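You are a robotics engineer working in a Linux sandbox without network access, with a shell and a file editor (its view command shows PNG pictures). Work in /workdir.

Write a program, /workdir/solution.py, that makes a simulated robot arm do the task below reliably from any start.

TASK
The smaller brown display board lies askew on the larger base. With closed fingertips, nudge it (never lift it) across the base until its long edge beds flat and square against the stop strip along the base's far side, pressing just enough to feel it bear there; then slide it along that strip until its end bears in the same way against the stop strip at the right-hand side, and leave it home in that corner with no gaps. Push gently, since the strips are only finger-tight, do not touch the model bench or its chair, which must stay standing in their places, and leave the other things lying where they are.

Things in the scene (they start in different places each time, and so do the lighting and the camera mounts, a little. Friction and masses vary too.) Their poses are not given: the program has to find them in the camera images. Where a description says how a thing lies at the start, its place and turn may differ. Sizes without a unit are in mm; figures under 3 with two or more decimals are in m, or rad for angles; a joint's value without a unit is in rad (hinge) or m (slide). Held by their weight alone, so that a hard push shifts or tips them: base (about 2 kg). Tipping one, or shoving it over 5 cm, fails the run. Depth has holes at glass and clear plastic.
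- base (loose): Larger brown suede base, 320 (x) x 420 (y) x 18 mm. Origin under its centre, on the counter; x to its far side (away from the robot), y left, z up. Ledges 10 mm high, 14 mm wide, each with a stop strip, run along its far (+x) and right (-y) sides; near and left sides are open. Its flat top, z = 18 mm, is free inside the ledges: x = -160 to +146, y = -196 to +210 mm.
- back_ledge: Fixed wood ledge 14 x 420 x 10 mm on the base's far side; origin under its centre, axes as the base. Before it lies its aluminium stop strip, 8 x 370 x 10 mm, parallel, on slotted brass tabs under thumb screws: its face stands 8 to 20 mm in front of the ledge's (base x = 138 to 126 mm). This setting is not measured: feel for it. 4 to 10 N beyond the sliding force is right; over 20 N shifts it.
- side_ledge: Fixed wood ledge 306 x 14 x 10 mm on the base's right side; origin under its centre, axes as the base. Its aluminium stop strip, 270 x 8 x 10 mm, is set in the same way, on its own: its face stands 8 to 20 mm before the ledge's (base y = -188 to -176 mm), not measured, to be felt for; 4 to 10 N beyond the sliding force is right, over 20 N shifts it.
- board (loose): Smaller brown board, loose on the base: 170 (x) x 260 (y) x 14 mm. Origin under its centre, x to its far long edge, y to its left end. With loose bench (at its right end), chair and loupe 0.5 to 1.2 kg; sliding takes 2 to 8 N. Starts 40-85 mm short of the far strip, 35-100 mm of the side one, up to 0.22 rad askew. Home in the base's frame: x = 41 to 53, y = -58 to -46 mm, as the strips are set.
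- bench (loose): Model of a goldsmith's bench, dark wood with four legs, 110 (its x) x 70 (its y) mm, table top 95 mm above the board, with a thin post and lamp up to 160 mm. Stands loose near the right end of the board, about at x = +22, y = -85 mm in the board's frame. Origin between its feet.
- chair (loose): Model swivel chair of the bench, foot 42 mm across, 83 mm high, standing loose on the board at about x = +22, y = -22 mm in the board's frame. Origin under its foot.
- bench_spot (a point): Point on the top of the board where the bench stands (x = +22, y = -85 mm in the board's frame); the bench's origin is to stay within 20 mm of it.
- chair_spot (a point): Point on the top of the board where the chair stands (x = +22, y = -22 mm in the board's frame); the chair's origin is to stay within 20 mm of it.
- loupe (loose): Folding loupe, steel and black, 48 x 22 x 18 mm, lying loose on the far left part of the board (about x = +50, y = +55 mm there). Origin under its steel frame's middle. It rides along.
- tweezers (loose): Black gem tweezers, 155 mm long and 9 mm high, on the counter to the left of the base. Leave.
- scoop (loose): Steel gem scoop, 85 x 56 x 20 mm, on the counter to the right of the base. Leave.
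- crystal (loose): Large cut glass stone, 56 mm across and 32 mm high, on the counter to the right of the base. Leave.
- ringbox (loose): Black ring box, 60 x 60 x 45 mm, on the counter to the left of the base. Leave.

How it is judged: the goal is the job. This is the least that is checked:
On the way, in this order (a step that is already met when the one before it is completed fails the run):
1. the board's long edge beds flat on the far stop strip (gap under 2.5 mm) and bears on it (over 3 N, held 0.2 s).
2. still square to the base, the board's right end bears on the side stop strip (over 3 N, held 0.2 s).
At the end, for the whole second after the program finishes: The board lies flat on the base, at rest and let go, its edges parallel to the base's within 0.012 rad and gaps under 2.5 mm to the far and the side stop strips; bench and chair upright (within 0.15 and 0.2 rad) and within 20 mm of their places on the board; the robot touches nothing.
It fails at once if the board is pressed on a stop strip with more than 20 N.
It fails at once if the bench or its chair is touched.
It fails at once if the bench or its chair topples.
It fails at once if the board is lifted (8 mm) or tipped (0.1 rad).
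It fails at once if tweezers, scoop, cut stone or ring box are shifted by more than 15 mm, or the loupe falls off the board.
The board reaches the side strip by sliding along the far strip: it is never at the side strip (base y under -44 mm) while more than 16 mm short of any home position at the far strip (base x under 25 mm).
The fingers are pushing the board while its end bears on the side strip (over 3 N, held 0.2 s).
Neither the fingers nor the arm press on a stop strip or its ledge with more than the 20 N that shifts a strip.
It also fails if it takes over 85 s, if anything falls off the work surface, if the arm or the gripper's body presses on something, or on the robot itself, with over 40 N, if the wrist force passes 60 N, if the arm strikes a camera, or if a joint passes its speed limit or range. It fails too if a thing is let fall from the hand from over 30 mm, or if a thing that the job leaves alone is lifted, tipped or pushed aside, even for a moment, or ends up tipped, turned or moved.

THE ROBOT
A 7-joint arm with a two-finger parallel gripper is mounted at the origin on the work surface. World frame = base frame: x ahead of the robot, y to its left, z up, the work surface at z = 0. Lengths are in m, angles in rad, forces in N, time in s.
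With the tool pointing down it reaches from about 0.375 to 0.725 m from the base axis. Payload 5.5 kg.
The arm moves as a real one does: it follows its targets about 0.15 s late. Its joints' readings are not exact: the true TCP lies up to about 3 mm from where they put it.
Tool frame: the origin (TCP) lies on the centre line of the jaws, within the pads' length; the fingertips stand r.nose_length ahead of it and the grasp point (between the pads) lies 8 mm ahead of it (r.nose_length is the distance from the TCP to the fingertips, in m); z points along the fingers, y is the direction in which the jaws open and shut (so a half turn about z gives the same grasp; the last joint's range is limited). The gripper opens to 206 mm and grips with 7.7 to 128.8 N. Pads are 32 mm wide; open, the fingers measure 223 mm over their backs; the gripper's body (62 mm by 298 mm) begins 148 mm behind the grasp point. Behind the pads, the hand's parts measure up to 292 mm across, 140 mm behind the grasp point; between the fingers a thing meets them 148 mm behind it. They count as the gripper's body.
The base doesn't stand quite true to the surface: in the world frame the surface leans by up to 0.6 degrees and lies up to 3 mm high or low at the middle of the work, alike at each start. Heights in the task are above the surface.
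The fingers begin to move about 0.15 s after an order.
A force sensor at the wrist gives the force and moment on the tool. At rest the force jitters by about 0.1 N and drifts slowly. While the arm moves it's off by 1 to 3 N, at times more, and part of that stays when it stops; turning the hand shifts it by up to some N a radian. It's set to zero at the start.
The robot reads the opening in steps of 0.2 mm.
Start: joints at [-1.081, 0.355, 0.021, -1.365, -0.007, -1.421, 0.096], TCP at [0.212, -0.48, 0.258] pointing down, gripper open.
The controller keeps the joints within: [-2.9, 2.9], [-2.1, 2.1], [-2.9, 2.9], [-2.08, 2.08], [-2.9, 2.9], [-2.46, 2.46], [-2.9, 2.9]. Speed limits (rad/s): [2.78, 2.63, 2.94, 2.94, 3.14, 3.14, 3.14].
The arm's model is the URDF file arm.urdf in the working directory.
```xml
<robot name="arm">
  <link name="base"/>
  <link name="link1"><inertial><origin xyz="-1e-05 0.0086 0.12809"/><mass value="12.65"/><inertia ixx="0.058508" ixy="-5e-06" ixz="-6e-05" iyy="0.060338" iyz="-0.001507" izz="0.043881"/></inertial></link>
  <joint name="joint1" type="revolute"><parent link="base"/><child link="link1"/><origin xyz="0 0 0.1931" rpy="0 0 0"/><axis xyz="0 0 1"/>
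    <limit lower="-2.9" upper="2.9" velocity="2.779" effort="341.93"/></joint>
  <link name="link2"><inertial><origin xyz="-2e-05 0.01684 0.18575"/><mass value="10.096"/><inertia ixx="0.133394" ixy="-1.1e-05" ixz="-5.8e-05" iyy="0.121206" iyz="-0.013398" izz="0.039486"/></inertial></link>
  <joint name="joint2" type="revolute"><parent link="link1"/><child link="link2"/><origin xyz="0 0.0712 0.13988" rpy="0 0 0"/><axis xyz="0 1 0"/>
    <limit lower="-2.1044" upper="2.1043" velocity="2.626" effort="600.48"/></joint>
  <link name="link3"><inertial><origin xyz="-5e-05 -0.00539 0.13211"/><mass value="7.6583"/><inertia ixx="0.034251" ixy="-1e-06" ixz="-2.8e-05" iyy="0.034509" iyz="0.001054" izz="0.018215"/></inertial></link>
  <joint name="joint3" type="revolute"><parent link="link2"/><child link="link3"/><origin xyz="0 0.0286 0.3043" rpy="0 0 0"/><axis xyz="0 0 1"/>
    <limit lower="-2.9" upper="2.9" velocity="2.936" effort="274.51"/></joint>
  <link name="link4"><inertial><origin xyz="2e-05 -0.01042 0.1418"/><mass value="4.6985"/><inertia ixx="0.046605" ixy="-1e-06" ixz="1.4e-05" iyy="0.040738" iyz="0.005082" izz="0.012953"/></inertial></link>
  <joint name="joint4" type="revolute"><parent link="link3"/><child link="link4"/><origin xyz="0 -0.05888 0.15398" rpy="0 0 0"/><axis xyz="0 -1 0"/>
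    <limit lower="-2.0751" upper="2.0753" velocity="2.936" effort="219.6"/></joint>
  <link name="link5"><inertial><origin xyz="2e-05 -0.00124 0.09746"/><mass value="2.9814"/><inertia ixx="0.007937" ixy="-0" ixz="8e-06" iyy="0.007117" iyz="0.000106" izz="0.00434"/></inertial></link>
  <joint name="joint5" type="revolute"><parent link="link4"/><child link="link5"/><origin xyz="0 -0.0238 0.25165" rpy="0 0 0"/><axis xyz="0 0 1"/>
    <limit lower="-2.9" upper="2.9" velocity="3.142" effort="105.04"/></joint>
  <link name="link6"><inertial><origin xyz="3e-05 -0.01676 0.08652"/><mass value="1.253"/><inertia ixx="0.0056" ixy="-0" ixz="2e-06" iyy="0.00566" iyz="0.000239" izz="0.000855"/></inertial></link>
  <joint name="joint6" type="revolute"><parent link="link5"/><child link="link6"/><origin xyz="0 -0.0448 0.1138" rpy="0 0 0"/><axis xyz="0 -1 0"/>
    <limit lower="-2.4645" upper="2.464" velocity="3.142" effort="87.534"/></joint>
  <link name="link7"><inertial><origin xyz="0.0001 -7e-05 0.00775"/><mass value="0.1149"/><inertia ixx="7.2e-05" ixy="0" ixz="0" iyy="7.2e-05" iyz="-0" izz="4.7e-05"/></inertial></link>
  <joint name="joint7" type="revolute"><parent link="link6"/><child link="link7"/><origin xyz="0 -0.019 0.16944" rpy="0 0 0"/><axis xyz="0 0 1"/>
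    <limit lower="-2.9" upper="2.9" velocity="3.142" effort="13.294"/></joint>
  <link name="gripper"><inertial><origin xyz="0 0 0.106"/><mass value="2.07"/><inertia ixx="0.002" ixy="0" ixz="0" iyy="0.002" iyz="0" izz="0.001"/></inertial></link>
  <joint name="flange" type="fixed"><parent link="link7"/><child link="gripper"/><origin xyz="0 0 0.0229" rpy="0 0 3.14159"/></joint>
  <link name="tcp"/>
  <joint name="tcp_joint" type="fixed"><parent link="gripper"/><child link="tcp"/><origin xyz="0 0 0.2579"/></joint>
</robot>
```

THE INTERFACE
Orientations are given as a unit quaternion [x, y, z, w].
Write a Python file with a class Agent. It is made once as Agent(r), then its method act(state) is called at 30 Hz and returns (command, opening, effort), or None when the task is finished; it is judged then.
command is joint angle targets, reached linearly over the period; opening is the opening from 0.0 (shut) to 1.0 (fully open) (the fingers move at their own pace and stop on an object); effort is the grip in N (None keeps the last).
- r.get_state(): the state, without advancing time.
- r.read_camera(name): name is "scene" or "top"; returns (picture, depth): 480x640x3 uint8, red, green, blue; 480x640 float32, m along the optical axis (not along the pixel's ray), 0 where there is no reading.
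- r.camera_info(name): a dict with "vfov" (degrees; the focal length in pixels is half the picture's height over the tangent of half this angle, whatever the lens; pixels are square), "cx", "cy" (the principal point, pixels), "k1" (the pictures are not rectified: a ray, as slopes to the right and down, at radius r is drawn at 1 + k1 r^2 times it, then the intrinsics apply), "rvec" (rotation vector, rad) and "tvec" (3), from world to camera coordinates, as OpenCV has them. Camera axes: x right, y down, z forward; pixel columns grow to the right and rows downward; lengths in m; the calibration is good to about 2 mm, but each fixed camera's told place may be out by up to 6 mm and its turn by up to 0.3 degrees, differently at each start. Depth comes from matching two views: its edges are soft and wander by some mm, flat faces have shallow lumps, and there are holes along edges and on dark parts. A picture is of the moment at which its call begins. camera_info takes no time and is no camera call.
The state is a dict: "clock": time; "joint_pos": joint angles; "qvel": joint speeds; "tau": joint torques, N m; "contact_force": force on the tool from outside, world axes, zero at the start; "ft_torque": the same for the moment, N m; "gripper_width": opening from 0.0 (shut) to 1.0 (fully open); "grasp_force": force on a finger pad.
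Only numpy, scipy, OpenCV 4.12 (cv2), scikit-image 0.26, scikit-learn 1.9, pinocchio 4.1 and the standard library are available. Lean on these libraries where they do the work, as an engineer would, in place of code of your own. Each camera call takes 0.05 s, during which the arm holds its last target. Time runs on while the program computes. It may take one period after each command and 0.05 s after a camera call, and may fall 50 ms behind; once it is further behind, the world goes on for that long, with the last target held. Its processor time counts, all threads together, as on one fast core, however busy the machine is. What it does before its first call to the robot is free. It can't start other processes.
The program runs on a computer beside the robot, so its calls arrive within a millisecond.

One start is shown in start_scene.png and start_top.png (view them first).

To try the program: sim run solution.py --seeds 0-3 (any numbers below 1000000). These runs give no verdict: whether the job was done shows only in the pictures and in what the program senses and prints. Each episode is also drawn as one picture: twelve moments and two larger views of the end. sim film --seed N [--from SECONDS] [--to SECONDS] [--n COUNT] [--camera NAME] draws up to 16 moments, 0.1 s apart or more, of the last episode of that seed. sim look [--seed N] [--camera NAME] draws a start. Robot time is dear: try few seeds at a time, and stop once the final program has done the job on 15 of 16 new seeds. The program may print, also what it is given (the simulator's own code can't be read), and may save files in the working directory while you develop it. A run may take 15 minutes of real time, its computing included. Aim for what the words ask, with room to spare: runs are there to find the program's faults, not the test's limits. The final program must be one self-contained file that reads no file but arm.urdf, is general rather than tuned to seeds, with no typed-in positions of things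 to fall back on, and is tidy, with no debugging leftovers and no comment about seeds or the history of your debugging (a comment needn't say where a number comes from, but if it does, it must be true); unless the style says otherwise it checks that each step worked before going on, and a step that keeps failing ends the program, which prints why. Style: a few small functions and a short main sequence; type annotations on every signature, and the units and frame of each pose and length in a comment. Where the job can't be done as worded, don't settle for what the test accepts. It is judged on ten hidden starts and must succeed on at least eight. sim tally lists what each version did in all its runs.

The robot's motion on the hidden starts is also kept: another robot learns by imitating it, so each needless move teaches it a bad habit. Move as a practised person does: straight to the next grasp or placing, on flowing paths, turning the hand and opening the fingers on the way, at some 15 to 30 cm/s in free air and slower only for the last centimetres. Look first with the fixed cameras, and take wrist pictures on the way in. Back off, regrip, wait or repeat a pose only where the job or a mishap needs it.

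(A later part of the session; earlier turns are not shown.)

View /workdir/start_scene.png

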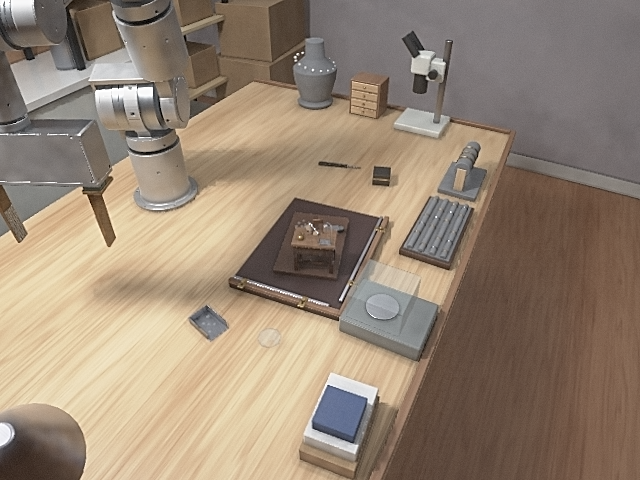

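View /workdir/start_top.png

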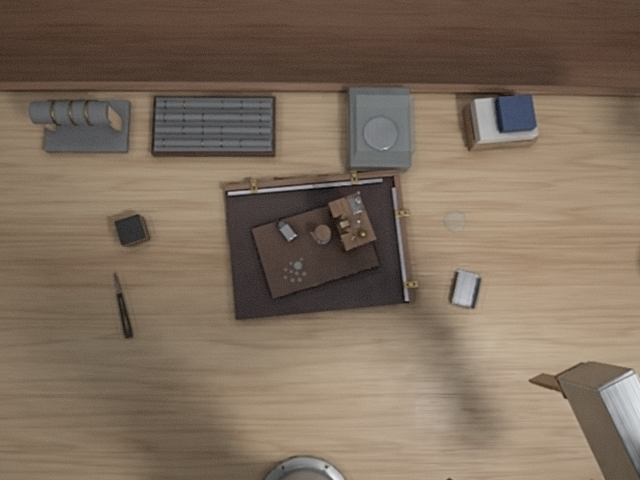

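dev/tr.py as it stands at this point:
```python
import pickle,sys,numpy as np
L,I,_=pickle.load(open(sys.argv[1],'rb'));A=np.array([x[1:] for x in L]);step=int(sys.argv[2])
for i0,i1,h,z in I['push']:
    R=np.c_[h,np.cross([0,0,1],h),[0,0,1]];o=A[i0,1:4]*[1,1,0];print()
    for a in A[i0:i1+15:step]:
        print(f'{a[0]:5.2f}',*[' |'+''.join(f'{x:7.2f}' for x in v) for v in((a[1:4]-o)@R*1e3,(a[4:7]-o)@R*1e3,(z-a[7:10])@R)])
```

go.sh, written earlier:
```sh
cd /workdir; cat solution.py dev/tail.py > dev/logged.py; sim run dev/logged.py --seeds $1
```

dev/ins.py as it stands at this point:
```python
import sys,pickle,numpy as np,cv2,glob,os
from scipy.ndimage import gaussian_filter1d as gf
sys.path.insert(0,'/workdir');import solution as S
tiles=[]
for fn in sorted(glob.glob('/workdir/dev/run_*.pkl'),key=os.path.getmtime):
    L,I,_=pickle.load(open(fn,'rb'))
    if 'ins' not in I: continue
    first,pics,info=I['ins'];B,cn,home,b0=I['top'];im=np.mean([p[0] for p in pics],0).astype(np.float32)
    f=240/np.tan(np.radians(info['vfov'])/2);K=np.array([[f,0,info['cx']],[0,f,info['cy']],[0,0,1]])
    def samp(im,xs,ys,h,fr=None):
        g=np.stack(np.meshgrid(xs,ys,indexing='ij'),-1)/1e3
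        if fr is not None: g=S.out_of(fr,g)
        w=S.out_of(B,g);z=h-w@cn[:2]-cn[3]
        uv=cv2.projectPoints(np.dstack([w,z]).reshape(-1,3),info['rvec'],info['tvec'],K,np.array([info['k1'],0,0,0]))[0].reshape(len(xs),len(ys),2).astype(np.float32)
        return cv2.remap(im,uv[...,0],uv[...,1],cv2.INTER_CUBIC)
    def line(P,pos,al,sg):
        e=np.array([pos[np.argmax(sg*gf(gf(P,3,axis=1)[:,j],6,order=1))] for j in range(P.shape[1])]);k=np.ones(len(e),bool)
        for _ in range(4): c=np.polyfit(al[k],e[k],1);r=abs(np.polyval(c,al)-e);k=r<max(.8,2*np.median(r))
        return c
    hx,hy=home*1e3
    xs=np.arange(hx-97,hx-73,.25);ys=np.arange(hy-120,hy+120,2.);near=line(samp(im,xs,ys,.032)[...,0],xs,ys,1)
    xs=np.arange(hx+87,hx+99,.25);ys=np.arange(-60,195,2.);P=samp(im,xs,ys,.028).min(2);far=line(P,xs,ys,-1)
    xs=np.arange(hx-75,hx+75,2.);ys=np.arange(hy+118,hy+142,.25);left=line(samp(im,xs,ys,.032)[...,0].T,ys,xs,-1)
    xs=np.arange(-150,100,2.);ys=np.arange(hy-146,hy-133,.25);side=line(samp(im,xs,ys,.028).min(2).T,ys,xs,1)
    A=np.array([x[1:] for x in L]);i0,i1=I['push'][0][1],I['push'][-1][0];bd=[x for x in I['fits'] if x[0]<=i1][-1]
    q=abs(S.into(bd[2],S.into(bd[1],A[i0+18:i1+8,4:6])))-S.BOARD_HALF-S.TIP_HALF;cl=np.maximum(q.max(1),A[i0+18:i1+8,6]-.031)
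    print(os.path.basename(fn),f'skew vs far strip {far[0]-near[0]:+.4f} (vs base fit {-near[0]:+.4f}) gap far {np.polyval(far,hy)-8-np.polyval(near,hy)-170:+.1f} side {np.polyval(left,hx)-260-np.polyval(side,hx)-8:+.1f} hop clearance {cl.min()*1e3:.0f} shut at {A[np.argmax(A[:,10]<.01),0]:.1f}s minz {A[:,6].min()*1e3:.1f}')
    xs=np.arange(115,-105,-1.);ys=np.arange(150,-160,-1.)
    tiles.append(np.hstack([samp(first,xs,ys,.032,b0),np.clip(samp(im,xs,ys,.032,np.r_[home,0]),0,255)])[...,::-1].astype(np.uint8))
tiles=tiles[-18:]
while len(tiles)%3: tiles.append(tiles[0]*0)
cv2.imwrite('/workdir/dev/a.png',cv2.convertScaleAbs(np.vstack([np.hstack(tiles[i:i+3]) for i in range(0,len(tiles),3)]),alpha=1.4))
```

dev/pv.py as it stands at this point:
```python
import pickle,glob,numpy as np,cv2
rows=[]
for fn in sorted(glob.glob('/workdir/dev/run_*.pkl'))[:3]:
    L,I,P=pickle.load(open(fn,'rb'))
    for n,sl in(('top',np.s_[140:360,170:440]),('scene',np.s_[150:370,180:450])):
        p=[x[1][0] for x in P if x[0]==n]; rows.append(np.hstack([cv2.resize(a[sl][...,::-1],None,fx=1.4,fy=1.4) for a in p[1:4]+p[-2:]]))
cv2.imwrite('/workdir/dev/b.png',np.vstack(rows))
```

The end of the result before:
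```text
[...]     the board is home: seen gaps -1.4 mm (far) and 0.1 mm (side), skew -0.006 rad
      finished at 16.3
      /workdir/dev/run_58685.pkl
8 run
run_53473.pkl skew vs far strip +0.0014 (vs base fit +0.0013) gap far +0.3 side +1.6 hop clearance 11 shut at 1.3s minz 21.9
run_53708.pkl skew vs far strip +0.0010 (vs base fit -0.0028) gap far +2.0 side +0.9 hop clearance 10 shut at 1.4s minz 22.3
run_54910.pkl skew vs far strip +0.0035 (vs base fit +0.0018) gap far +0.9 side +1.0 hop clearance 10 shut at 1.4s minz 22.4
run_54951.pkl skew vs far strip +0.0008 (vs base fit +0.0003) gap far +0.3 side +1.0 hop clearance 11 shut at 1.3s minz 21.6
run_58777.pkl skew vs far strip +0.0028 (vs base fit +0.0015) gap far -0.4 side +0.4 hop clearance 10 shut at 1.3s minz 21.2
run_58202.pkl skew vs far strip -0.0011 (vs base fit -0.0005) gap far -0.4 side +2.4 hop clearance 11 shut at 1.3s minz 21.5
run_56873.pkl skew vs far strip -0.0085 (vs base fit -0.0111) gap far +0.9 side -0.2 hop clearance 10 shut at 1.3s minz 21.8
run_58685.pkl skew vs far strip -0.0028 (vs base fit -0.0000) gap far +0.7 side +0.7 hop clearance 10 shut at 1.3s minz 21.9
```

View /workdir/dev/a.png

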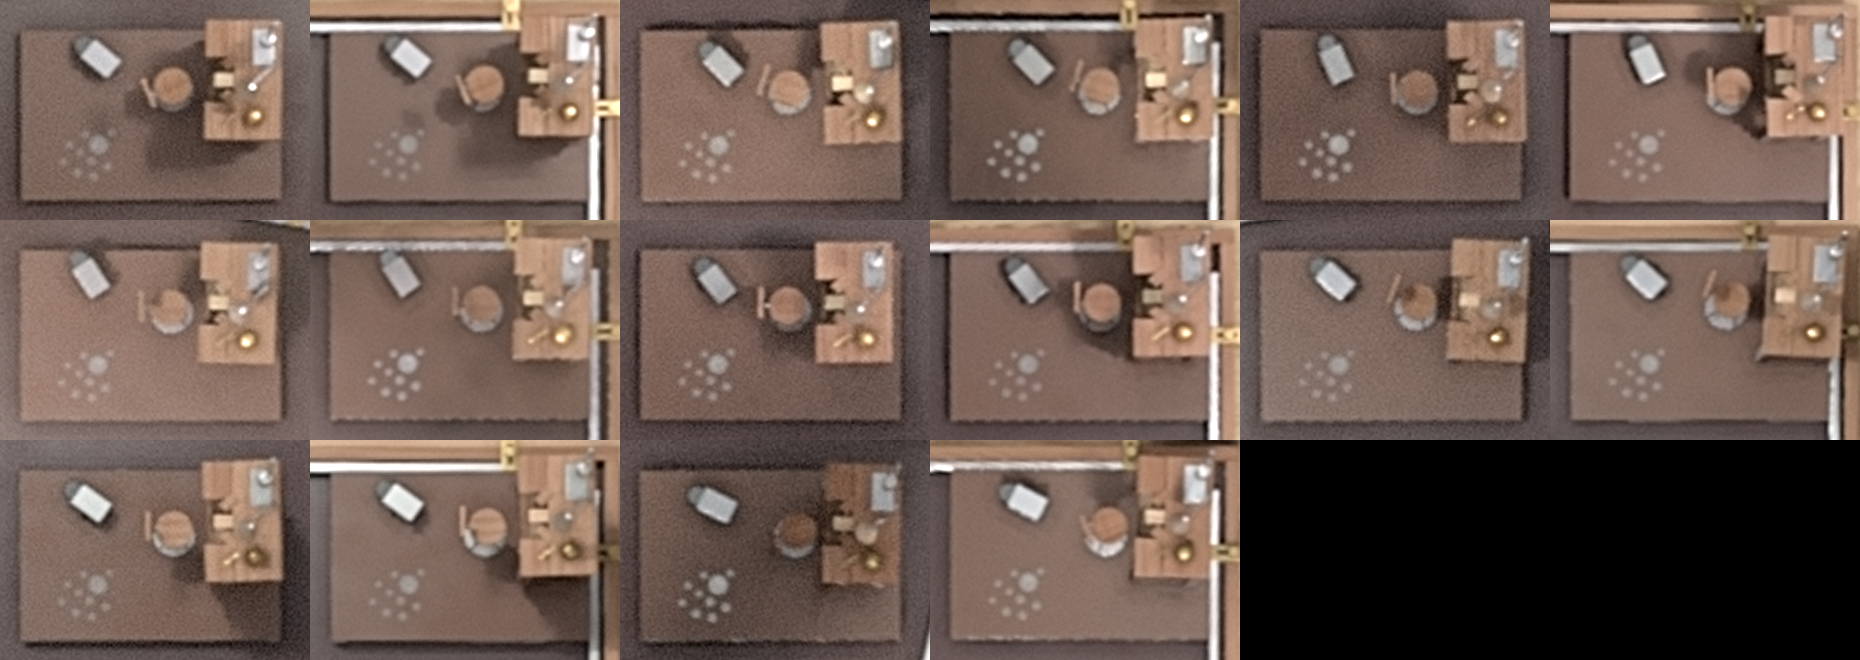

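```bash
cd /workdir; python3 dev/tr.py dev/run_56873.pkl 4 | tail -42; python3 dev/tr.py dev/run_53473.pkl 3 | tail -24; grep -A9 'seed 105: ran' dev/v1.txt | grep look
cat > dev/z.py <<'E'
import sys;sys.argv=['']
src=open('/workdir/dev/ins.py').read().split("    xs=np.arange(115")[0]
Z=[]
src+="""    if fn[-9:-4] in('56873','58202','53708'): Z.append(np.clip(samp(im,np.arange(110,-105,-.35),np.arange(150,-155,-.5),.032,np.r_[home,0])*1.5,0,255)[...,::-1].astype(np.uint8))
"""
exec(src.replace("    print(os","    0 and print(os"));cv2.imwrite('/workdir/dev/b.png',np.hstack(Z))
E
python3 dev/z.py
```

View /workdir/dev/b.png

```text
10.30  |   9.89   0.00  24.50  |   2.89   0.48  25.68  |  -0.11  -0.49  -0.52
10.43  |  15.22   0.00  24.50  |   8.16   0.28  24.33  |   0.36  -0.29  -0.16
10.57  |  20.56   0.00  24.50  |  14.54  -1.03  22.41  |   0.17  -0.01  -0.58
10.70  |  25.89   0.00  24.50  |  19.93  -1.19  21.90  |   0.17   0.48   0.31
10.83  |  31.22   0.00  24.50  |  24.34  -0.42  23.31  |   5.76   0.53   2.67
10.97  |  36.56   0.14  24.50  |  28.94  -0.09  24.26  |   2.60   0.48   0.98
11.10  |  41.89   0.39  24.50  |  34.08  -0.03  24.37  |   3.29   1.05   0.65
11.23  |  47.22   0.48  24.52  |  39.27   0.01  24.38  |   4.58   2.53  -0.80
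11.37  |  52.56   0.28  24.53  |  44.41   0.03  24.39  |   5.22   3.39  -2.24
11.50  |  57.75   0.08  24.55  |  49.54   0.02  24.41  |   4.94   2.79  -1.79
11.63  |  61.90   0.15  24.60  |  54.74   0.01  24.45  |   4.18   1.31  -1.25
11.77  |  64.80   0.24  24.60  |  60.16   0.02  24.48  |   3.19   1.19   0.99
11.90  |  66.71   0.25  24.58  |  63.84   0.04  24.50  |   3.29   2.04   0.97
12.03  |  68.03   0.24  24.56  |  66.07   0.19  24.55  |   4.04   1.55   1.09
12.17  |  68.96   0.24  24.54  |  67.57   0.23  24.57  |   3.67   1.64   1.49
12.30  |  69.62   0.22  24.52  |  68.64   0.24  24.57  |   3.60   1.89   1.02
12.43  |  70.09   0.22  24.50  |  69.41   0.24  24.57  |   3.73   1.79   0.93
12.57  |  70.43   0.22  24.49  |  69.96   0.24  24.57  |   3.62   1.97   0.55
12.70  |  70.76   0.21  24.48  |  70.34   0.24  24.57  |   3.87   1.96   0.33
12.83  |  71.10   0.22  24.48  |  70.67   0.24  24.56  |   3.84   1.92   0.07
12.97  |  71.43   0.21  24.48  |  71.03   0.24  24.56  |   4.12   2.14  -0.11
13.10  |  71.76   0.20  24.47  |  71.36   0.24  24.56  |   3.98   2.06  -0.23
13.23  |  72.10   0.19  24.47  |  71.70   0.24  24.56  |   4.12   2.16  -0.09
13.37  |  72.43   0.19  24.47  |  72.03   0.24  24.56  |   4.24   2.22  -0.17
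13.50  |  72.76   0.18  24.48  |  72.37   0.24  24.57  |   4.06   2.05  -0.20
13.63  |  73.10   0.17  24.48  |  72.72   0.24  24.56  |   4.11   2.17  -0.46
13.77  |  73.43   0.18  24.49  |  73.07   0.24  24.56  |   4.24   2.10  -0.32
13.90  |  73.76   0.18  24.49  |  73.43   0.24  24.56  |   4.27   2.06  -0.66
14.03  |  74.10   0.18  24.50  |  73.77   0.24  24.57  |   4.24   2.16  -0.64
14.17  |  74.43   0.17  24.51  |  74.13   0.24  24.57  |   4.17   2.07  -0.41
14.30  |  74.76   0.17  24.52  |  74.47   0.24  24.57  |   4.15   2.25  -0.63
14.43  |  74.56   0.11  24.44  |  74.53   0.23  24.60  |   8.01   2.02   1.38
14.57  |  74.68   0.17  24.45  |  74.53   0.22  24.59  |   8.14   1.68   1.24
14.70  |  74.78   0.16  24.44  |  74.53   0.22  24.59  |   8.21   1.62   1.29
14.83  |  74.91   0.17  24.44  |  74.53   0.22  24.59  |   8.15   1.68   1.02
14.97  |  75.03   0.16  24.43  |  74.53   0.22  24.59  |   8.13   1.70   1.08
15.10  |  75.15   0.15  24.42  |  74.53   0.22  24.59  |   8.24   1.75   1.09
15.23  |  75.26   0.12  24.40  |  74.53   0.22  24.59  |   8.22   1.90   1.14
15.37  |  75.16   0.22  24.52  |  74.56   0.21  24.55  |  10.77   2.20  -3.07
15.60  |  73.91   0.22  24.56  |  74.56   0.21  24.55  |  10.81   2.26  -3.06
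15.73  |  67.42   0.21  26.24  |  74.56   0.21  24.55  |  10.93   2.30  -3.12
15.87  |  58.40   0.19  35.41  |  74.34   0.20  24.71  |   0.36   0.93   1.43
11.41  |  69.89   0.32  24.52  |  62.95   0.19  24.51  |   4.25   2.59   0.27
11.51  |  73.89   0.25  24.52  |  66.96   0.17  24.52  |   4.48   2.41  -0.37
11.61  |  77.61   0.21  24.52  |  70.93   0.15  24.54  |   4.81   2.23  -0.09
11.71  |  80.64   0.19  24.52  |  74.89   0.13  24.55  |   3.95   2.31  -0.60
11.81  |  83.02   0.19  24.53  |  78.50   0.12  24.57  |   3.74   2.02  -0.40
11.91  |  84.87   0.15  24.53  |  81.46   0.11  24.57  |   4.51   2.12  -0.36
12.01  |  86.31   0.12  24.52  |  83.63   0.10  24.58  |   4.52   2.36  -0.35
12.11  |  87.45   0.06  24.52  |  85.31   0.09  24.59  |   4.37   2.69  -0.83
12.21  |  88.34   0.05  24.53  |  86.66   0.08  24.59  |   4.03   2.12  -0.71
12.31  |  89.03   0.05  24.54  |  87.73   0.08  24.60  |   4.10   2.20  -0.56
12.41  |  89.57   0.05  24.54  |  88.58   0.07  24.60  |   4.05   2.06  -0.36
12.51  |  90.00   0.03  24.54  |  89.23   0.07  24.61  |   4.22   2.42  -0.42
12.61  |  90.33   0.01  24.54  |  89.73   0.07  24.61  |   4.40   2.42  -0.60
12.71  |  90.59   0.00  24.55  |  90.13   0.07  24.61  |   4.23   2.35  -0.56
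12.81  |  90.84  -0.01  24.55  |  90.46   0.06  24.61  |   4.14   2.25  -0.43
12.91  |  91.09  -0.02  24.55  |  90.74   0.06  24.61  |   5.58   2.23  -0.72
13.01  |  90.93  -0.09  24.48  |  90.77   0.06  24.64  |   8.00   2.28   1.69
13.11  |  90.95  -0.02  24.48  |  90.77   0.04  24.64  |   8.27   1.39   1.63
13.21  |  90.99   0.02  24.47  |  90.78   0.04  24.64  |   8.52   1.26   1.55
13.31  |  91.03   0.02  24.47  |  90.78   0.04  24.64  |   8.53   1.40   1.45
13.51  |  89.80   0.01  24.51  |  90.77   0.04  24.64  |   8.39   1.35   1.54
13.61  |  85.46  -0.00  25.32  |  90.77   0.04  24.64  |   8.43   1.36   1.46
13.71  |  78.58  -0.02  29.59  |  90.76   0.05  24.65  |   6.91  -0.21   2.23
13.81  |  72.53  -0.04  38.94  |  90.08   0.13  25.33  |  -1.97   0.13   1.27
      look base [5.687e+02 3.060e+01 3.000e-01] board [-20.3   0.7  15.9] 
      look base [568.8  30.8  -3.2] board [23.4 -0.8  9.4] seen gaps 26.4 mm (far) and 49.3 mm (side), skew 0.009 rad
      look base [569.   31.1  -1.2] board [39.1 -1.7 -5.9] seen gaps 10.7 mm (far) and 48.5 mm (side), skew -0.006 rad
      look base [569.   31.3  -2. ] board [47.6 -1.5  6.1] seen gaps 2.2 mm (far) and 48.6 mm (side), skew 0.006 rad
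      look base [5.689e+02 3.080e+01 2.000e-01] board [ 49.1 -49.4  -6.7] seen gaps 0.7 mm (far) and 0.8 mm (side), skew -0.007 rad
```

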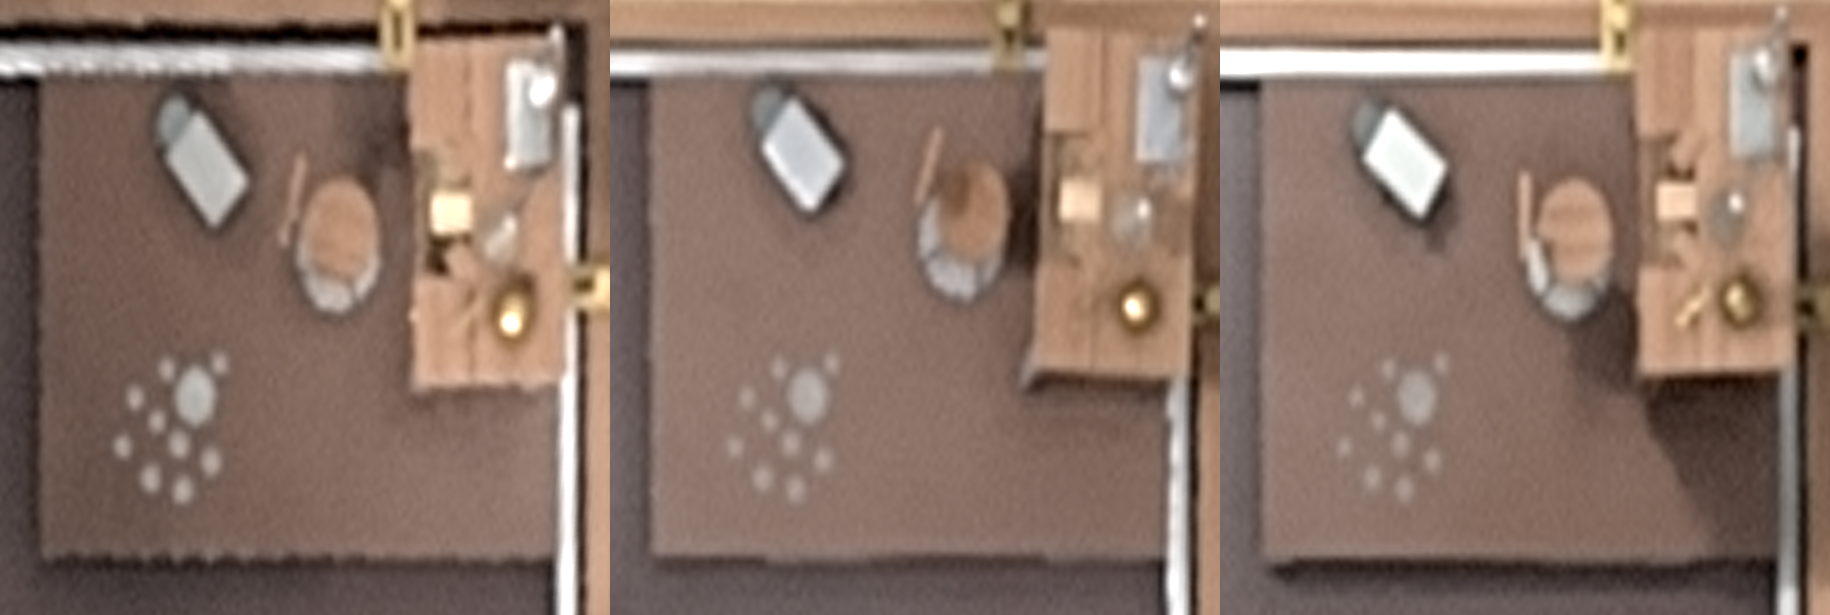

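```bash
cd /workdir; mkdir dev/v1; mv dev/run_* dev/v1/; md5sum solution.py; sh dev/go.sh 108-115 > dev/v2.txt; grep -v -e drawn -e 'look base' dev/v2.txt; python3 dev/ins.py; cp dev/a.png dev/a2.png; mkdir dev/v2; mv dev/run_* dev/v2/
cat solution.py dev/tail.py > dev/forced.py; cat >> dev/forced.py <<'E'
_b=Scene.bedded; N=[0]
def _bb(self,axis):
    N[0]+=1
    return False if N[0] in (1,4,5) else _b(self,axis)
Scene.bedded=_bb
E
sim run dev/forced.py --seeds 101; python3 dev/ins.py
```

View /workdir/dev/a2.png

```text
84916543bf47a82b62bd6bd2adad359b  solution.py
seed 108: ran (18.88 s, 0.13 s of it while the program computed)
  peaks (forces smoothed over 0.04 s; joint_speed as a share of its limit): {'wrist_N': 11.32, 'joint_speed': 0.47}
  printed:
      push 5.1s borne=True touch@24.5 travel pred 81.6 act-pred -1.5 slide 4.3 fend 10.8 fmax 11.1 prepeak 6.6 lat -0.2 fz end -1.8 [-4.1,2.8] z [24.2,26.4] noise 0.6
      push 4.0s borne=True touch@22.3 travel pred 46.4 act-pred -0.0 slide 5.3 fend 9.9 fmax 10.0 prepeak 9.9 lat 1.2 fz end 1.2 [-2.8,2.2] z [21.8,27.5] noise 0.5
    the board is home: seen gaps -0.0 mm (far) and 1.2 mm (side), skew -0.010 rad
      finished at 14.9
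      /workdir/dev/run_58512.pkl
seed 109: ran (18.42 s, 0.24 s of it while the program computed)
  peaks (forces smoothed over 0.04 s; joint_speed as a share of its limit): {'wrist_N': 10.27, 'joint_speed': 0.52}
  printed:
      push 5.3s borne=True touch@21.2 travel pred 65.6 act-pred 0.3 slide 3.5 fend 9.6 fmax 9.8 prepeak 5.9 lat -0.2 fz end -1.5 [-3.2,2.3] z [24.3,26.1] noise 0.5
      push 3.2s borne=True touch@23.5 travel pred 46.8 act-pred -1.4 slide 3.7 fend 8.8 fmax 9.4 prepeak 5.0 lat 2.3 fz end 0.6 [-3.4,1.7] z [21.3,27.7] noise 0.8
    the board is home: seen gaps -1.1 mm (far) and -2.3 mm (side), skew -0.001 rad
      finished at 14.7
      /workdir/dev/run_57830.pkl
seed 110: ran (20.03 s, 0.12 s of it while the program computed)
  peaks (forces smoothed over 0.04 s; joint_speed as a share of its limit): {'wrist_N': 10.45, 'joint_speed': 0.51}
  printed:
      push 5.5s borne=True touch@26.0 travel pred 75.8 act-pred -0.3 slide 3.8 fend 9.6 fmax 9.8 prepeak 8.2 lat 0.4 fz end -0.0 [-6.0,2.2] z [24.2,26.3] noise 0.6
      push 4.8s borne=True touch@22.6 travel pred 84.4 act-pred -0.4 slide 5.8 fend 10.3 fmax 10.4 prepeak 7.5 lat 1.1 fz end 1.4 [-2.7,3.3] z [21.9,27.2] noise 0.8
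    the board is home: seen gaps -0.1 mm (far) and 1.3 mm (side), skew 0.004 rad
      finished at 16.2
      /workdir/dev/run_55626.pkl
seed 111: ran (17.87 s, 0.18 s of it while the program computed)
  peaks (forces smoothed over 0.04 s; joint_speed as a share of its limit): {'wrist_N': 8.94, 'joint_speed': 0.5}
  printed:
      push 4.5s borne=True touch@24.3 travel pred 58.9 act-pred -1.1 slide 2.0 fend 7.8 fmax 8.1 prepeak 4.4 lat -0.0 fz end -1.3 [-3.3,1.6] z [24.3,26.6] noise 0.8
      push 3.8s borne=True touch@19.8 travel pred 49.0 act-pred -0.6 slide 4.2 fend 8.6 fmax 8.7 prepeak 5.9 lat 1.3 fz end 1.4 [-3.2,1.7] z [22.6,27.0] noise 0.7
    the board is home: seen gaps -0.2 mm (far) and 0.6 mm (side), skew 0.002 rad
      finished at 14.1
      /workdir/dev/run_53878.pkl
seed 112: ran (19.86 s, 0.11 s of it while the program computed)
  peaks (forces smoothed over 0.04 s; joint_speed as a share of its limit): {'wrist_N': 10.71, 'joint_speed': 0.56}
  printed:
      push 5.1s borne=True touch@21.5 travel pred 76.7 act-pred -1.4 slide 3.0 fend 7.8 fmax 7.9 prepeak 5.7 lat 0.0 fz end 1.1 [-3.3,2.3] z [24.3,26.1] noise 0.4
      push 5.0s borne=True touch@25.2 travel pred 67.2 act-pred 0.3 slide 3.7 fend 9.6 fmax 9.9 prepeak 5.1 lat 2.4 fz end 0.8 [-2.5,2.2] z [21.5,27.6] noise 0.8
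    the board is home: seen gaps 1.2 mm (far) and -2.1 mm (side), skew -0.005 rad
      finished at 16.2
      /workdir/dev/run_56231.pkl
seed 113: ran (22.0 s, 0.12 s of it while the program computed)
  peaks (forces smoothed over 0.04 s; joint_speed as a share of its limit): {'wrist_N': 15.23, 'joint_speed': 0.49}
  printed:
      push 6.5s borne=True touch@20.1 travel pred 70.3 act-pred 0.4 slide 6.5 fend 11.0 fmax 12.3 prepeak 12.3 lat 0.5 fz end 1.2 [-8.3,4.7] z [24.1,27.3] noise 0.9
      push 5.7s borne=True touch@23.8 travel pred 98.3 act-pred -0.1 slide 7.5 fend 14.0 fmax 14.5 prepeak 13.1 lat 0.3 fz end -1.9 [-7.1,3.2] z [22.4,27.0] noise 0.8
    the board is home: seen gaps -2.4 mm (far) and -1.0 mm (side), skew 0.001 rad
      finished at 18.0
      /workdir/dev/run_53607.pkl
seed 114: ran (20.47 s, 0.12 s of it while the program computed)
  peaks (forces smoothed over 0.04 s; joint_speed as a share of its limit): {'wrist_N': 17.03, 'joint_speed': 0.44}
  printed:
      push 5.3s borne=True touch@21.3 travel pred 65.2 act-pred 0.4 slide 3.7 fend 9.9 fmax 10.0 prepeak 7.7 lat 0.3 fz end -1.3 [-5.7,2.3] z [24.1,27.5] noise 0.8
      push 5.3s borne=True touch@23.6 travel pred 80.8 act-pred -1.0 slide 5.8 fend 13.3 fmax 14.0 prepeak 13.9 lat 0.6 fz end 2.5 [-9.6,2.9] z [23.6,27.1] noise 0.9
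    the board is home: seen gaps 0.5 mm (far) and 1.5 mm (side), skew -0.005 rad
      finished at 16.4
      /workdir/dev/run_57757.pkl
seed 115: ran (18.57 s, 0.18 s of it while the program computed)
  peaks (forces smoothed over 0.04 s; joint_speed as a share of its limit): {'wrist_N': 10.12, 'joint_speed': 0.47}
  printed:
      push 5.4s borne=True touch@17.8 travel pred 80.4 act-pred -0.5 slide 3.2 fend 9.4 fmax 9.7 prepeak 5.6 lat 1.2 fz end -1.6 [-3.6,2.1] z [24.3,27.0] noise 0.6
      push 3.4s borne=True touch@20.3 travel pred 54.0 act-pred -0.9 slide 2.9 fend 8.2 fmax 8.3 prepeak 5.3 lat 2.9 fz end -0.3 [-3.9,1.4] z [21.6,27.3] noise 0.5
    the board is home: seen gaps 0.2 mm (far) and -0.8 mm (side), skew -0.009 rad
      finished at 14.7
      /workdir/dev/run_59356.pkl
8 run
run_57830.pkl skew vs far strip -0.0025 (vs base fit +0.0015) gap far +0.1 side +0.8 hop clearance 11 shut at 1.4s minz 21.3
run_55626.pkl skew vs far strip -0.0056 (vs base fit -0.0080) gap far -0.6 side +2.0 hop clearance 11 shut at 1.3s minz 21.9
run_53878.pkl skew vs far strip +0.0008 (vs base fit +0.0005) gap far +1.1 side +0.2 hop clearance 11 shut at 1.4s minz 22.6
run_58512.pkl skew vs far strip -0.0000 (vs base fit -0.0040) gap far +0.9 side -0.8 hop clearance 11 shut at 1.4s minz 21.8
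run_59356.pkl skew vs far strip -0.0035 (vs base fit -0.0091) gap far +2.3 side -0.1 hop clearance 10 shut at 1.3s minz 21.6
run_57757.pkl skew vs far strip +0.0022 (vs base fit +0.0006) gap far +0.0 side +2.7 hop clearance 10 shut at 1.3s minz 23.6
run_53607.pkl skew vs far strip +0.0002 (vs base fit -0.0002) gap far +0.5 side -1.0 hop clearance 10 shut at 1.3s minz 22.4
run_56231.pkl skew vs far strip -0.0015 (vs base fit -0.0026) gap far +2.5 side -0.0 hop clearance 10 shut at 1.3s minz 21.5
seed 101: ran (43.91 s, 0.12 s of it while the program computed)
  peaks (forces smoothed over 0.04 s; joint_speed as a share of its limit): {'wrist_N': 17.02, 'joint_speed': 0.49}
  printed:
      look base [549.1 -54.6  35.8] board [-24.1  40.6 -61.5] 
      look base [549.3 -54.7  36.8] board [ 21.8  38.7 -45.2] seen gaps 26.5 mm (far) and 91.3 mm (side), skew -0.045 rad
      look base [549.3 -54.5  35.9] board [ 38.1  36.6 -37.3] seen gaps 10.2 mm (far) and 89.2 mm (side), skew -0.037 rad
      push 5.5s borne=True touch@21.1 travel pred 73.4 act-pred -0.3 slide 4.5 fend 11.0 fmax 11.9 prepeak 8.2 lat 0.1 fz end -1.3 [-6.0,2.9] z [24.2,26.9] noise 1.1
      look base [549.4 -54.6  34. ] board [45.6 36.4  0.4] seen gaps 2.7 mm (far) and 88.9 mm (side), skew 0.000 rad
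    not yet bedded on the far strip (felt to bear: True): seen gaps 2.7 mm (far) and 88.9 mm (side), skew 0.000 rad
      push 6.2s borne=True touch@20.8 travel pred 2.7 act-pred -2.6 slide 4.5 fend 11.2 fmax 11.3 prepeak 0.8 lat 0.1 fz end -2.7 [-5.4,0.6] z [24.3,26.0] noise 0.8
      look base [549.6 -54.4  32.6] board [45.5 35.3  1.1] seen gaps 2.8 mm (far) and 87.9 mm (side), skew 0.001 rad
      push 4.4s borne=True touch@25.2 travel pred 87.9 act-pred -1.6 slide 6.1 fend 11.0 fmax 11.2 prepeak 8.3 lat 2.5 fz end 0.7 [-4.0,3.2] z [22.1,26.8] noise 0.6
      look base [549.3 -54.7  34.1] board [ 47.7 -50.3   4.7] seen gaps 0.6 mm (far) and 2.3 mm (side), skew 0.005 rad
    not yet bedded on the side strip (felt to bear: True): seen gaps 0.6 mm (far) and 2.3 mm (side), skew 0.005 rad
      push 6.2s borne=True touch@19.0 travel pred 0.7 act-pred -0.6 slide 6.1 fend 12.3 fmax 12.8 prepeak 0.9 lat 0.5 fz end -1.3 [-5.2,1.1] z [24.1,27.9] noise 0.8
      look base [549.5 -54.3  34. ] board [ 47.4 -50.4  13.8] seen gaps 0.9 mm (far) and 2.2 mm (side), skew 0.014 rad
      push 7.6s borne=True touch@25.1 travel pred 2.1 act-pred -2.0 slide 6.1 fend 11.1 fmax 13.0 prepeak 0.1 lat 0.5 fz end 2.3 [-9.0,2.9] z [24.0,26.8] noise 0.9
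      look base [549.2 -54.6  35.1] board [ 47.7 -50.3   3.6] seen gaps 0.6 mm (far) and 2.3 mm (side), skew 0.004 rad
      look base [548.8 -54.7  37.5] board [ 47.9 -50.    4. ] seen gaps 0.4 mm (far) and 2.6 mm (side), skew 0.004 rad
    the board is home: seen gaps 0.4 mm (far) and 2.6 mm (side), skew 0.004 rad
      finished at 39.9
      /workdir/dev/run_54910.pkl
seed 101 drawn, picture: /workdir/pics/film_48_101.png
1 run
run_54910.pkl skew vs far strip +0.0044 (vs base fit +0.0025) gap far +0.9 side +1.0 hop clearance -4 shut at 1.3s minz 22.1
```

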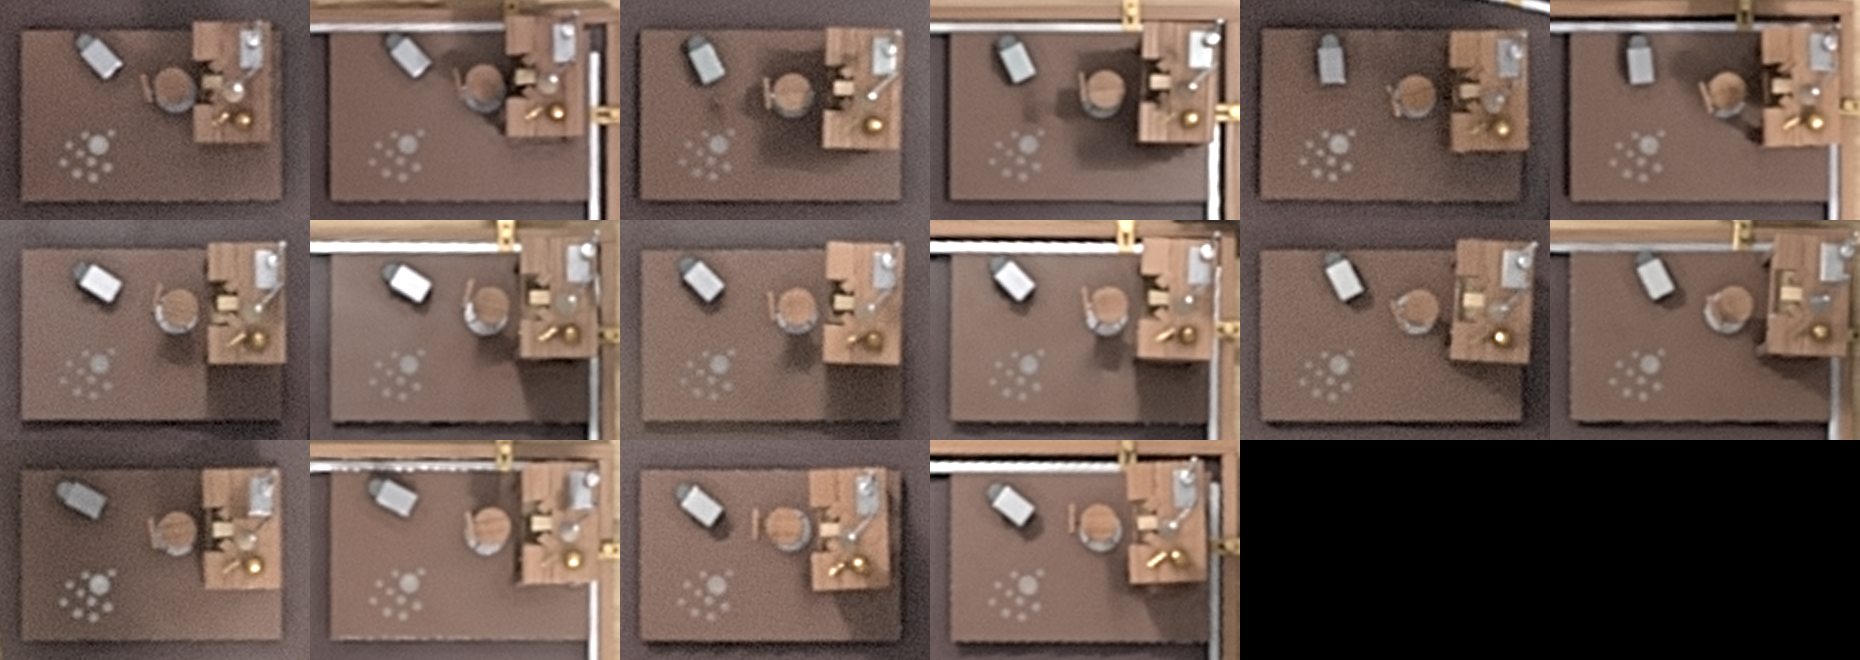

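```bash
cd /workdir; rm dev/run_*; cp dev/v2/run_{59356,57757,56231}.pkl dev/; sed -i "s/('56873','58202','53708')/('59356','57757','56231')/" dev/z.py; python3 dev/z.py; python3 dev/tr.py dev/run_57757.pkl 3 | tail -10; sim run solution.py --seeds 116; sim tally; md5sum solution.py
```

View /workdir/dev/b.png

```text
14.77  | 103.84   2.98  26.47  | 102.11   2.74  26.55  |  11.44   0.64  -0.20
14.87  | 104.09   3.01  26.54  | 102.09   2.74  26.54  |  10.13   1.23  -0.59
14.97  | 104.26   3.03  26.56  | 102.10   2.74  26.55  |  10.76   1.13  -0.19
15.07  | 103.73   3.15  26.46  | 102.14   2.74  26.59  |  14.01   0.31   2.22
15.17  | 103.67   3.11  26.39  | 102.13   2.74  26.62  |  12.90   0.82   2.91
15.37  | 103.46   3.11  26.37  | 102.13   2.74  26.62  |  12.90   0.97   2.99
15.47  | 101.32   3.11  26.51  | 102.13   2.74  26.62  |  12.88   0.87   3.00
15.57  |  95.88   3.11  28.09  | 102.13   2.74  26.62  |  12.82   0.90   3.03
15.67  |  88.90   3.11  34.11  | 101.88   2.75  26.74  |  -0.82  -0.43   0.43
15.77  |  83.62   3.11  44.74  |  99.68   1.40  27.64  |  -2.26   0.04   1.15
seed 116: ran (18.1 s, 0.13 s of it while the program computed)
  peaks (forces smoothed over 0.04 s; joint_speed as a share of its limit): {'wrist_N': 11.7, 'joint_speed': 0.53}
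  printed:
    the board is home: seen gaps -0.3 mm (far) and -0.4 mm (side), skew 0.006 rad
seed 116 drawn, picture: /workdir/pics/film_49_116.png
1 run
version 1, dev/grab.py: 8 runs, on seeds 0-7; peak wrist force 0 N, highest fall 0 mm, largest shift of a thing to be left alone 0 mm
version 2, dev/exp1.py: 1 runs, on seeds 0; peak wrist force 22 N, highest fall 0 mm, largest shift of a thing to be left alone 0 mm
version 3, dev/exp2.py: 3 runs, on seeds 1-3; peak wrist force 9 N, highest fall 0 mm, largest shift of a thing to be left alone 0 mm
version 4, dev/logged.py: 2 runs, on seeds 0-1; peak wrist force 17 N, highest fall 0 mm, largest shift of a thing to be left alone 0 mm
version 5, dev/logged.py: 4 runs, on seeds 0-3; peak wrist force 15 N, highest fall 0 mm, largest shift of a thing to be left alone 0 mm
version 6, dev/logged.py: 6 runs, on seeds 4-9; peak wrist force 25 N, highest fall 0 mm, largest shift of a thing to be left alone 0 mm
version 7, dev/logged.py: 4 runs, on seeds 5-8; peak wrist force 15 N, highest fall 0 mm, largest shift of a thing to be left alone 0 mm
version 8, dev/logged.py: 19 runs, on seeds 5-7,100-115; peak wrist force 17 N, highest fall 0 mm, largest shift of a thing to be left alone 0 mm
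version 9, dev/forced.py: 1 runs, on seeds 101; peak wrist force 17 N, highest fall 0 mm, largest shift of a thing to be left alone 0 mm
version 10, solution.py as it stands: 1 runs, on seeds 116; peak wrist force 12 N, highest fall 0 mm, largest shift of a thing to be left alone 0 mm
84916543bf47a82b62bd6bd2adad359b  solution.py
```

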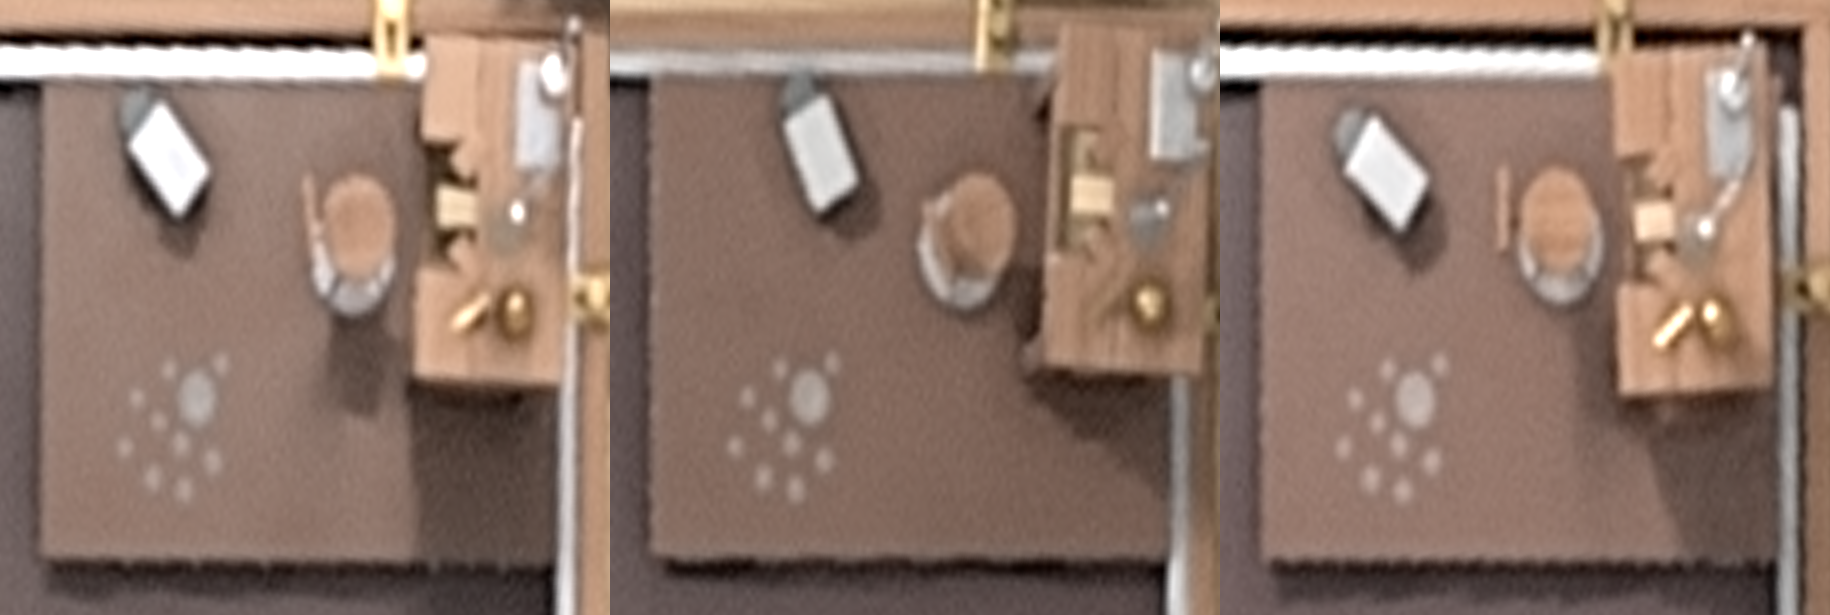

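```bash
cd /workdir; python3 dev/tr.py dev/run_57757.pkl 4 | tail -44; rm -rf __pycache__
```

View /workdir/pics/film_49_116.png

```text
 9.87  |   0.00   0.00  24.50  |  -0.72  -3.02  27.09  |  -0.41  -0.09   1.02
10.00  |   1.56  -0.00  24.50  |  -0.40  -3.37  25.50  |   0.00   0.00   0.05
10.13  |   4.89  -0.00  24.50  |   0.85  -2.09  25.45  |   0.08   0.10  -0.38
10.27  |   9.89  -0.00  24.50  |   3.95  -1.36  25.05  |   0.02   0.05   0.06
10.40  |  15.22   0.00  24.50  |   8.74  -0.62  24.70  |  -0.38   0.31   0.92
10.53  |  20.56   0.00  24.50  |  14.13   0.20  24.69  |  -0.64   0.87  -0.04
10.67  |  25.89   0.00  24.50  |  19.36   0.88  24.70  |  -0.56   0.93  -0.14
10.80  |  31.22   0.00  24.50  |  23.25   1.42  24.49  |  10.73   3.29  -8.22
10.93  |  36.56   0.02  24.62  |  26.52   1.67  24.12  |  12.32   3.51  -8.67
11.07  |  37.34  -0.16  24.70  |  31.39   1.72  24.03  |   8.80   1.34  -7.23
11.20  |  40.11   0.12  24.87  |  34.06   1.56  23.92  |  10.24   1.09  -8.31
11.33  |  44.67   0.39  25.04  |  36.14   1.64  23.92  |  10.54   1.34  -8.18
11.47  |  50.00   0.53  25.20  |  40.00   1.73  23.91  |  11.38   3.15  -8.10
11.60  |  55.34   0.05  25.32  |  45.14   1.81  23.89  |  12.57   5.32  -8.17
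11.73  |  60.67  -0.55  25.43  |  50.36   1.81  23.86  |  11.20   3.34  -8.20
11.87  |  66.00  -0.16  25.60  |  55.69   1.24  23.60  |   9.57   0.98  -8.44
12.00  |  71.34   0.15  25.78  |  61.14   1.14  23.56  |  10.17   1.31  -8.13
12.13  |  76.67   0.51  25.97  |  66.76   1.08  23.57  |  10.48   0.75  -8.42
12.27  |  82.00   0.89  26.17  |  72.40   0.96  23.57  |  10.61   0.51  -9.57
12.40  |  87.34   1.19  26.35  |  78.10   0.89  23.61  |   8.48   1.36  -5.30
12.53  |  91.85   1.37  26.33  |  84.09   1.38  23.91  |   3.10   1.06   2.82
12.67  |  95.10   1.33  26.29  |  89.16   2.31  24.59  |   3.46   1.45   2.26
12.80  |  97.39   1.48  26.28  |  93.20   2.23  25.24  |   3.98   0.37   2.21
12.93  |  98.95   1.59  26.26  |  95.82   1.86  25.56  |   2.92   0.93   1.88
13.07  | 100.06   1.71  26.25  |  97.56   1.83  25.85  |   2.95   0.60   2.24
13.20  | 100.87   1.81  26.23  |  98.76   1.94  26.08  |   2.94   0.55   2.26
13.33  | 101.45   1.88  26.20  |  99.68   2.06  26.25  |   3.05   0.78   1.88
13.47  | 101.85   1.96  26.19  | 100.38   2.18  26.40  |   2.45   0.74   1.87
13.60  | 102.19   2.01  26.17  | 100.86   2.32  26.48  |   3.23   0.92   2.14
13.73  | 102.52   2.07  26.15  | 101.26   2.44  26.55  |   3.41   0.79   1.79
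13.87  | 102.85   2.20  26.17  | 101.56   2.48  26.52  |   5.39  -0.57  -2.67
14.00  | 103.19   2.38  26.29  | 101.58   2.50  26.49  |   7.05   0.72  -4.69
14.13  | 103.52   2.51  26.37  | 101.78   2.53  26.51  |   6.88   1.02  -3.24
14.27  | 103.68   2.66  26.43  | 102.04   2.56  26.53  |   9.49   0.48  -2.02
14.40  | 103.72   2.75  26.41  | 102.07   2.63  26.55  |  10.01   0.55  -0.45
14.53  | 104.04   2.80  26.52  | 102.07   2.63  26.54  |  10.00   1.10  -1.25
14.67  | 103.69   2.90  26.41  | 102.13   2.74  26.57  |  13.13   1.01   1.73
14.80  | 103.91   3.01  26.51  | 102.10   2.74  26.54  |  10.97   0.90  -0.68
14.93  | 104.28   3.00  26.57  | 102.08   2.75  26.55  |   9.27   1.35  -0.07
15.07  | 103.73   3.15  26.46  | 102.14   2.74  26.59  |  14.01   0.31   2.22
15.20  | 103.63   3.11  26.37  | 102.13   2.74  26.62  |  12.85   0.86   2.90
15.43  | 102.38   3.11  26.41  | 102.13   2.75  26.62  |  12.87   0.84   3.04
15.57  |  95.88   3.11  28.09  | 102.13   2.74  26.62  |  12.82   0.90   3.03
15.70  |  86.86   3.11  37.26  | 101.75   2.60  26.91  |  -1.72  -0.07   0.46
```

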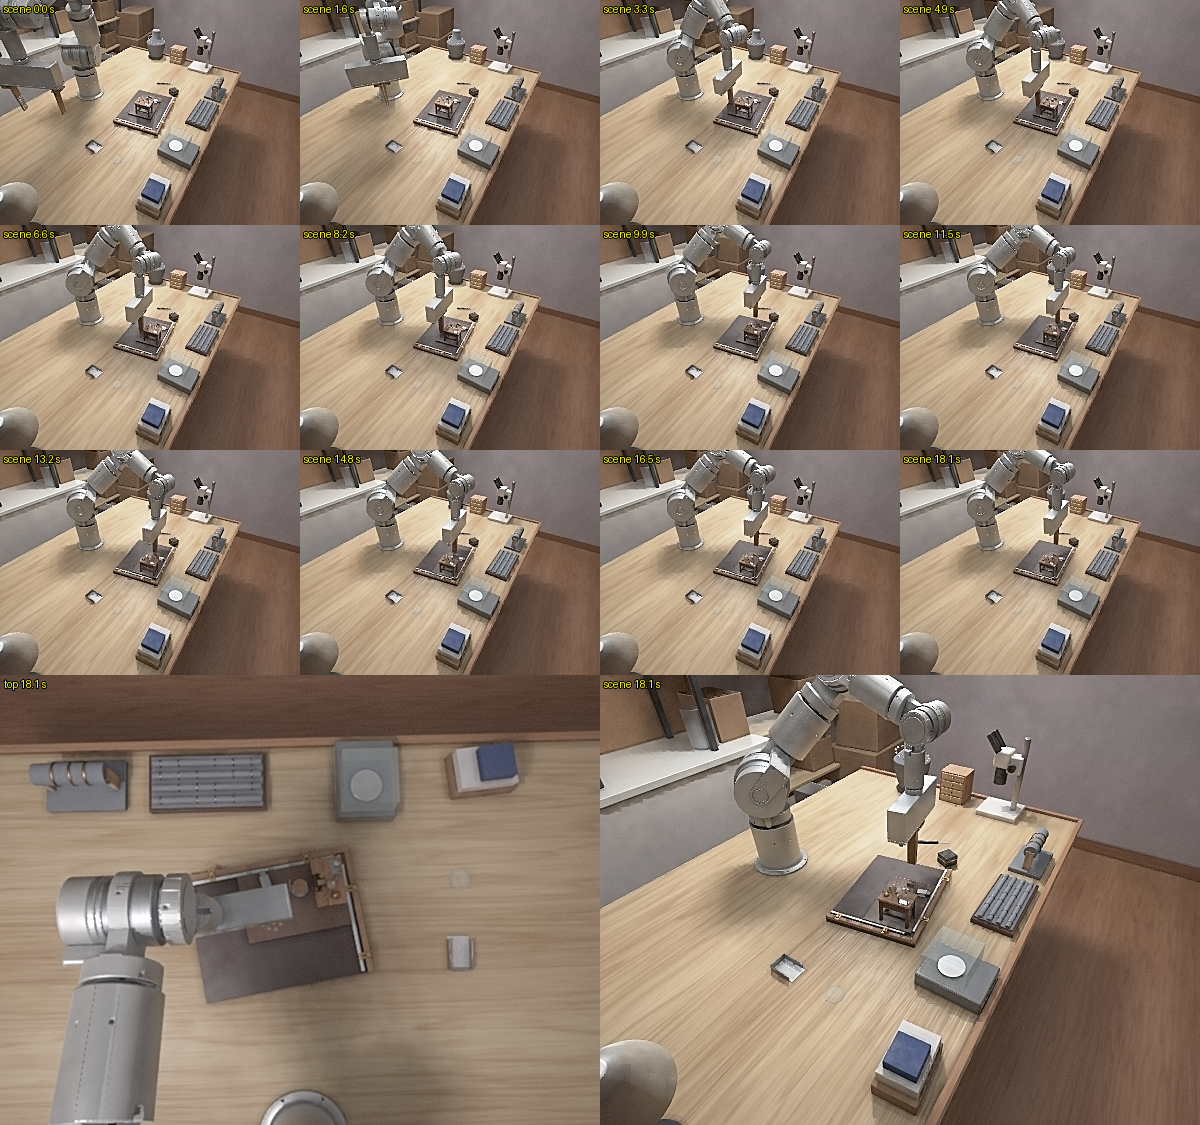

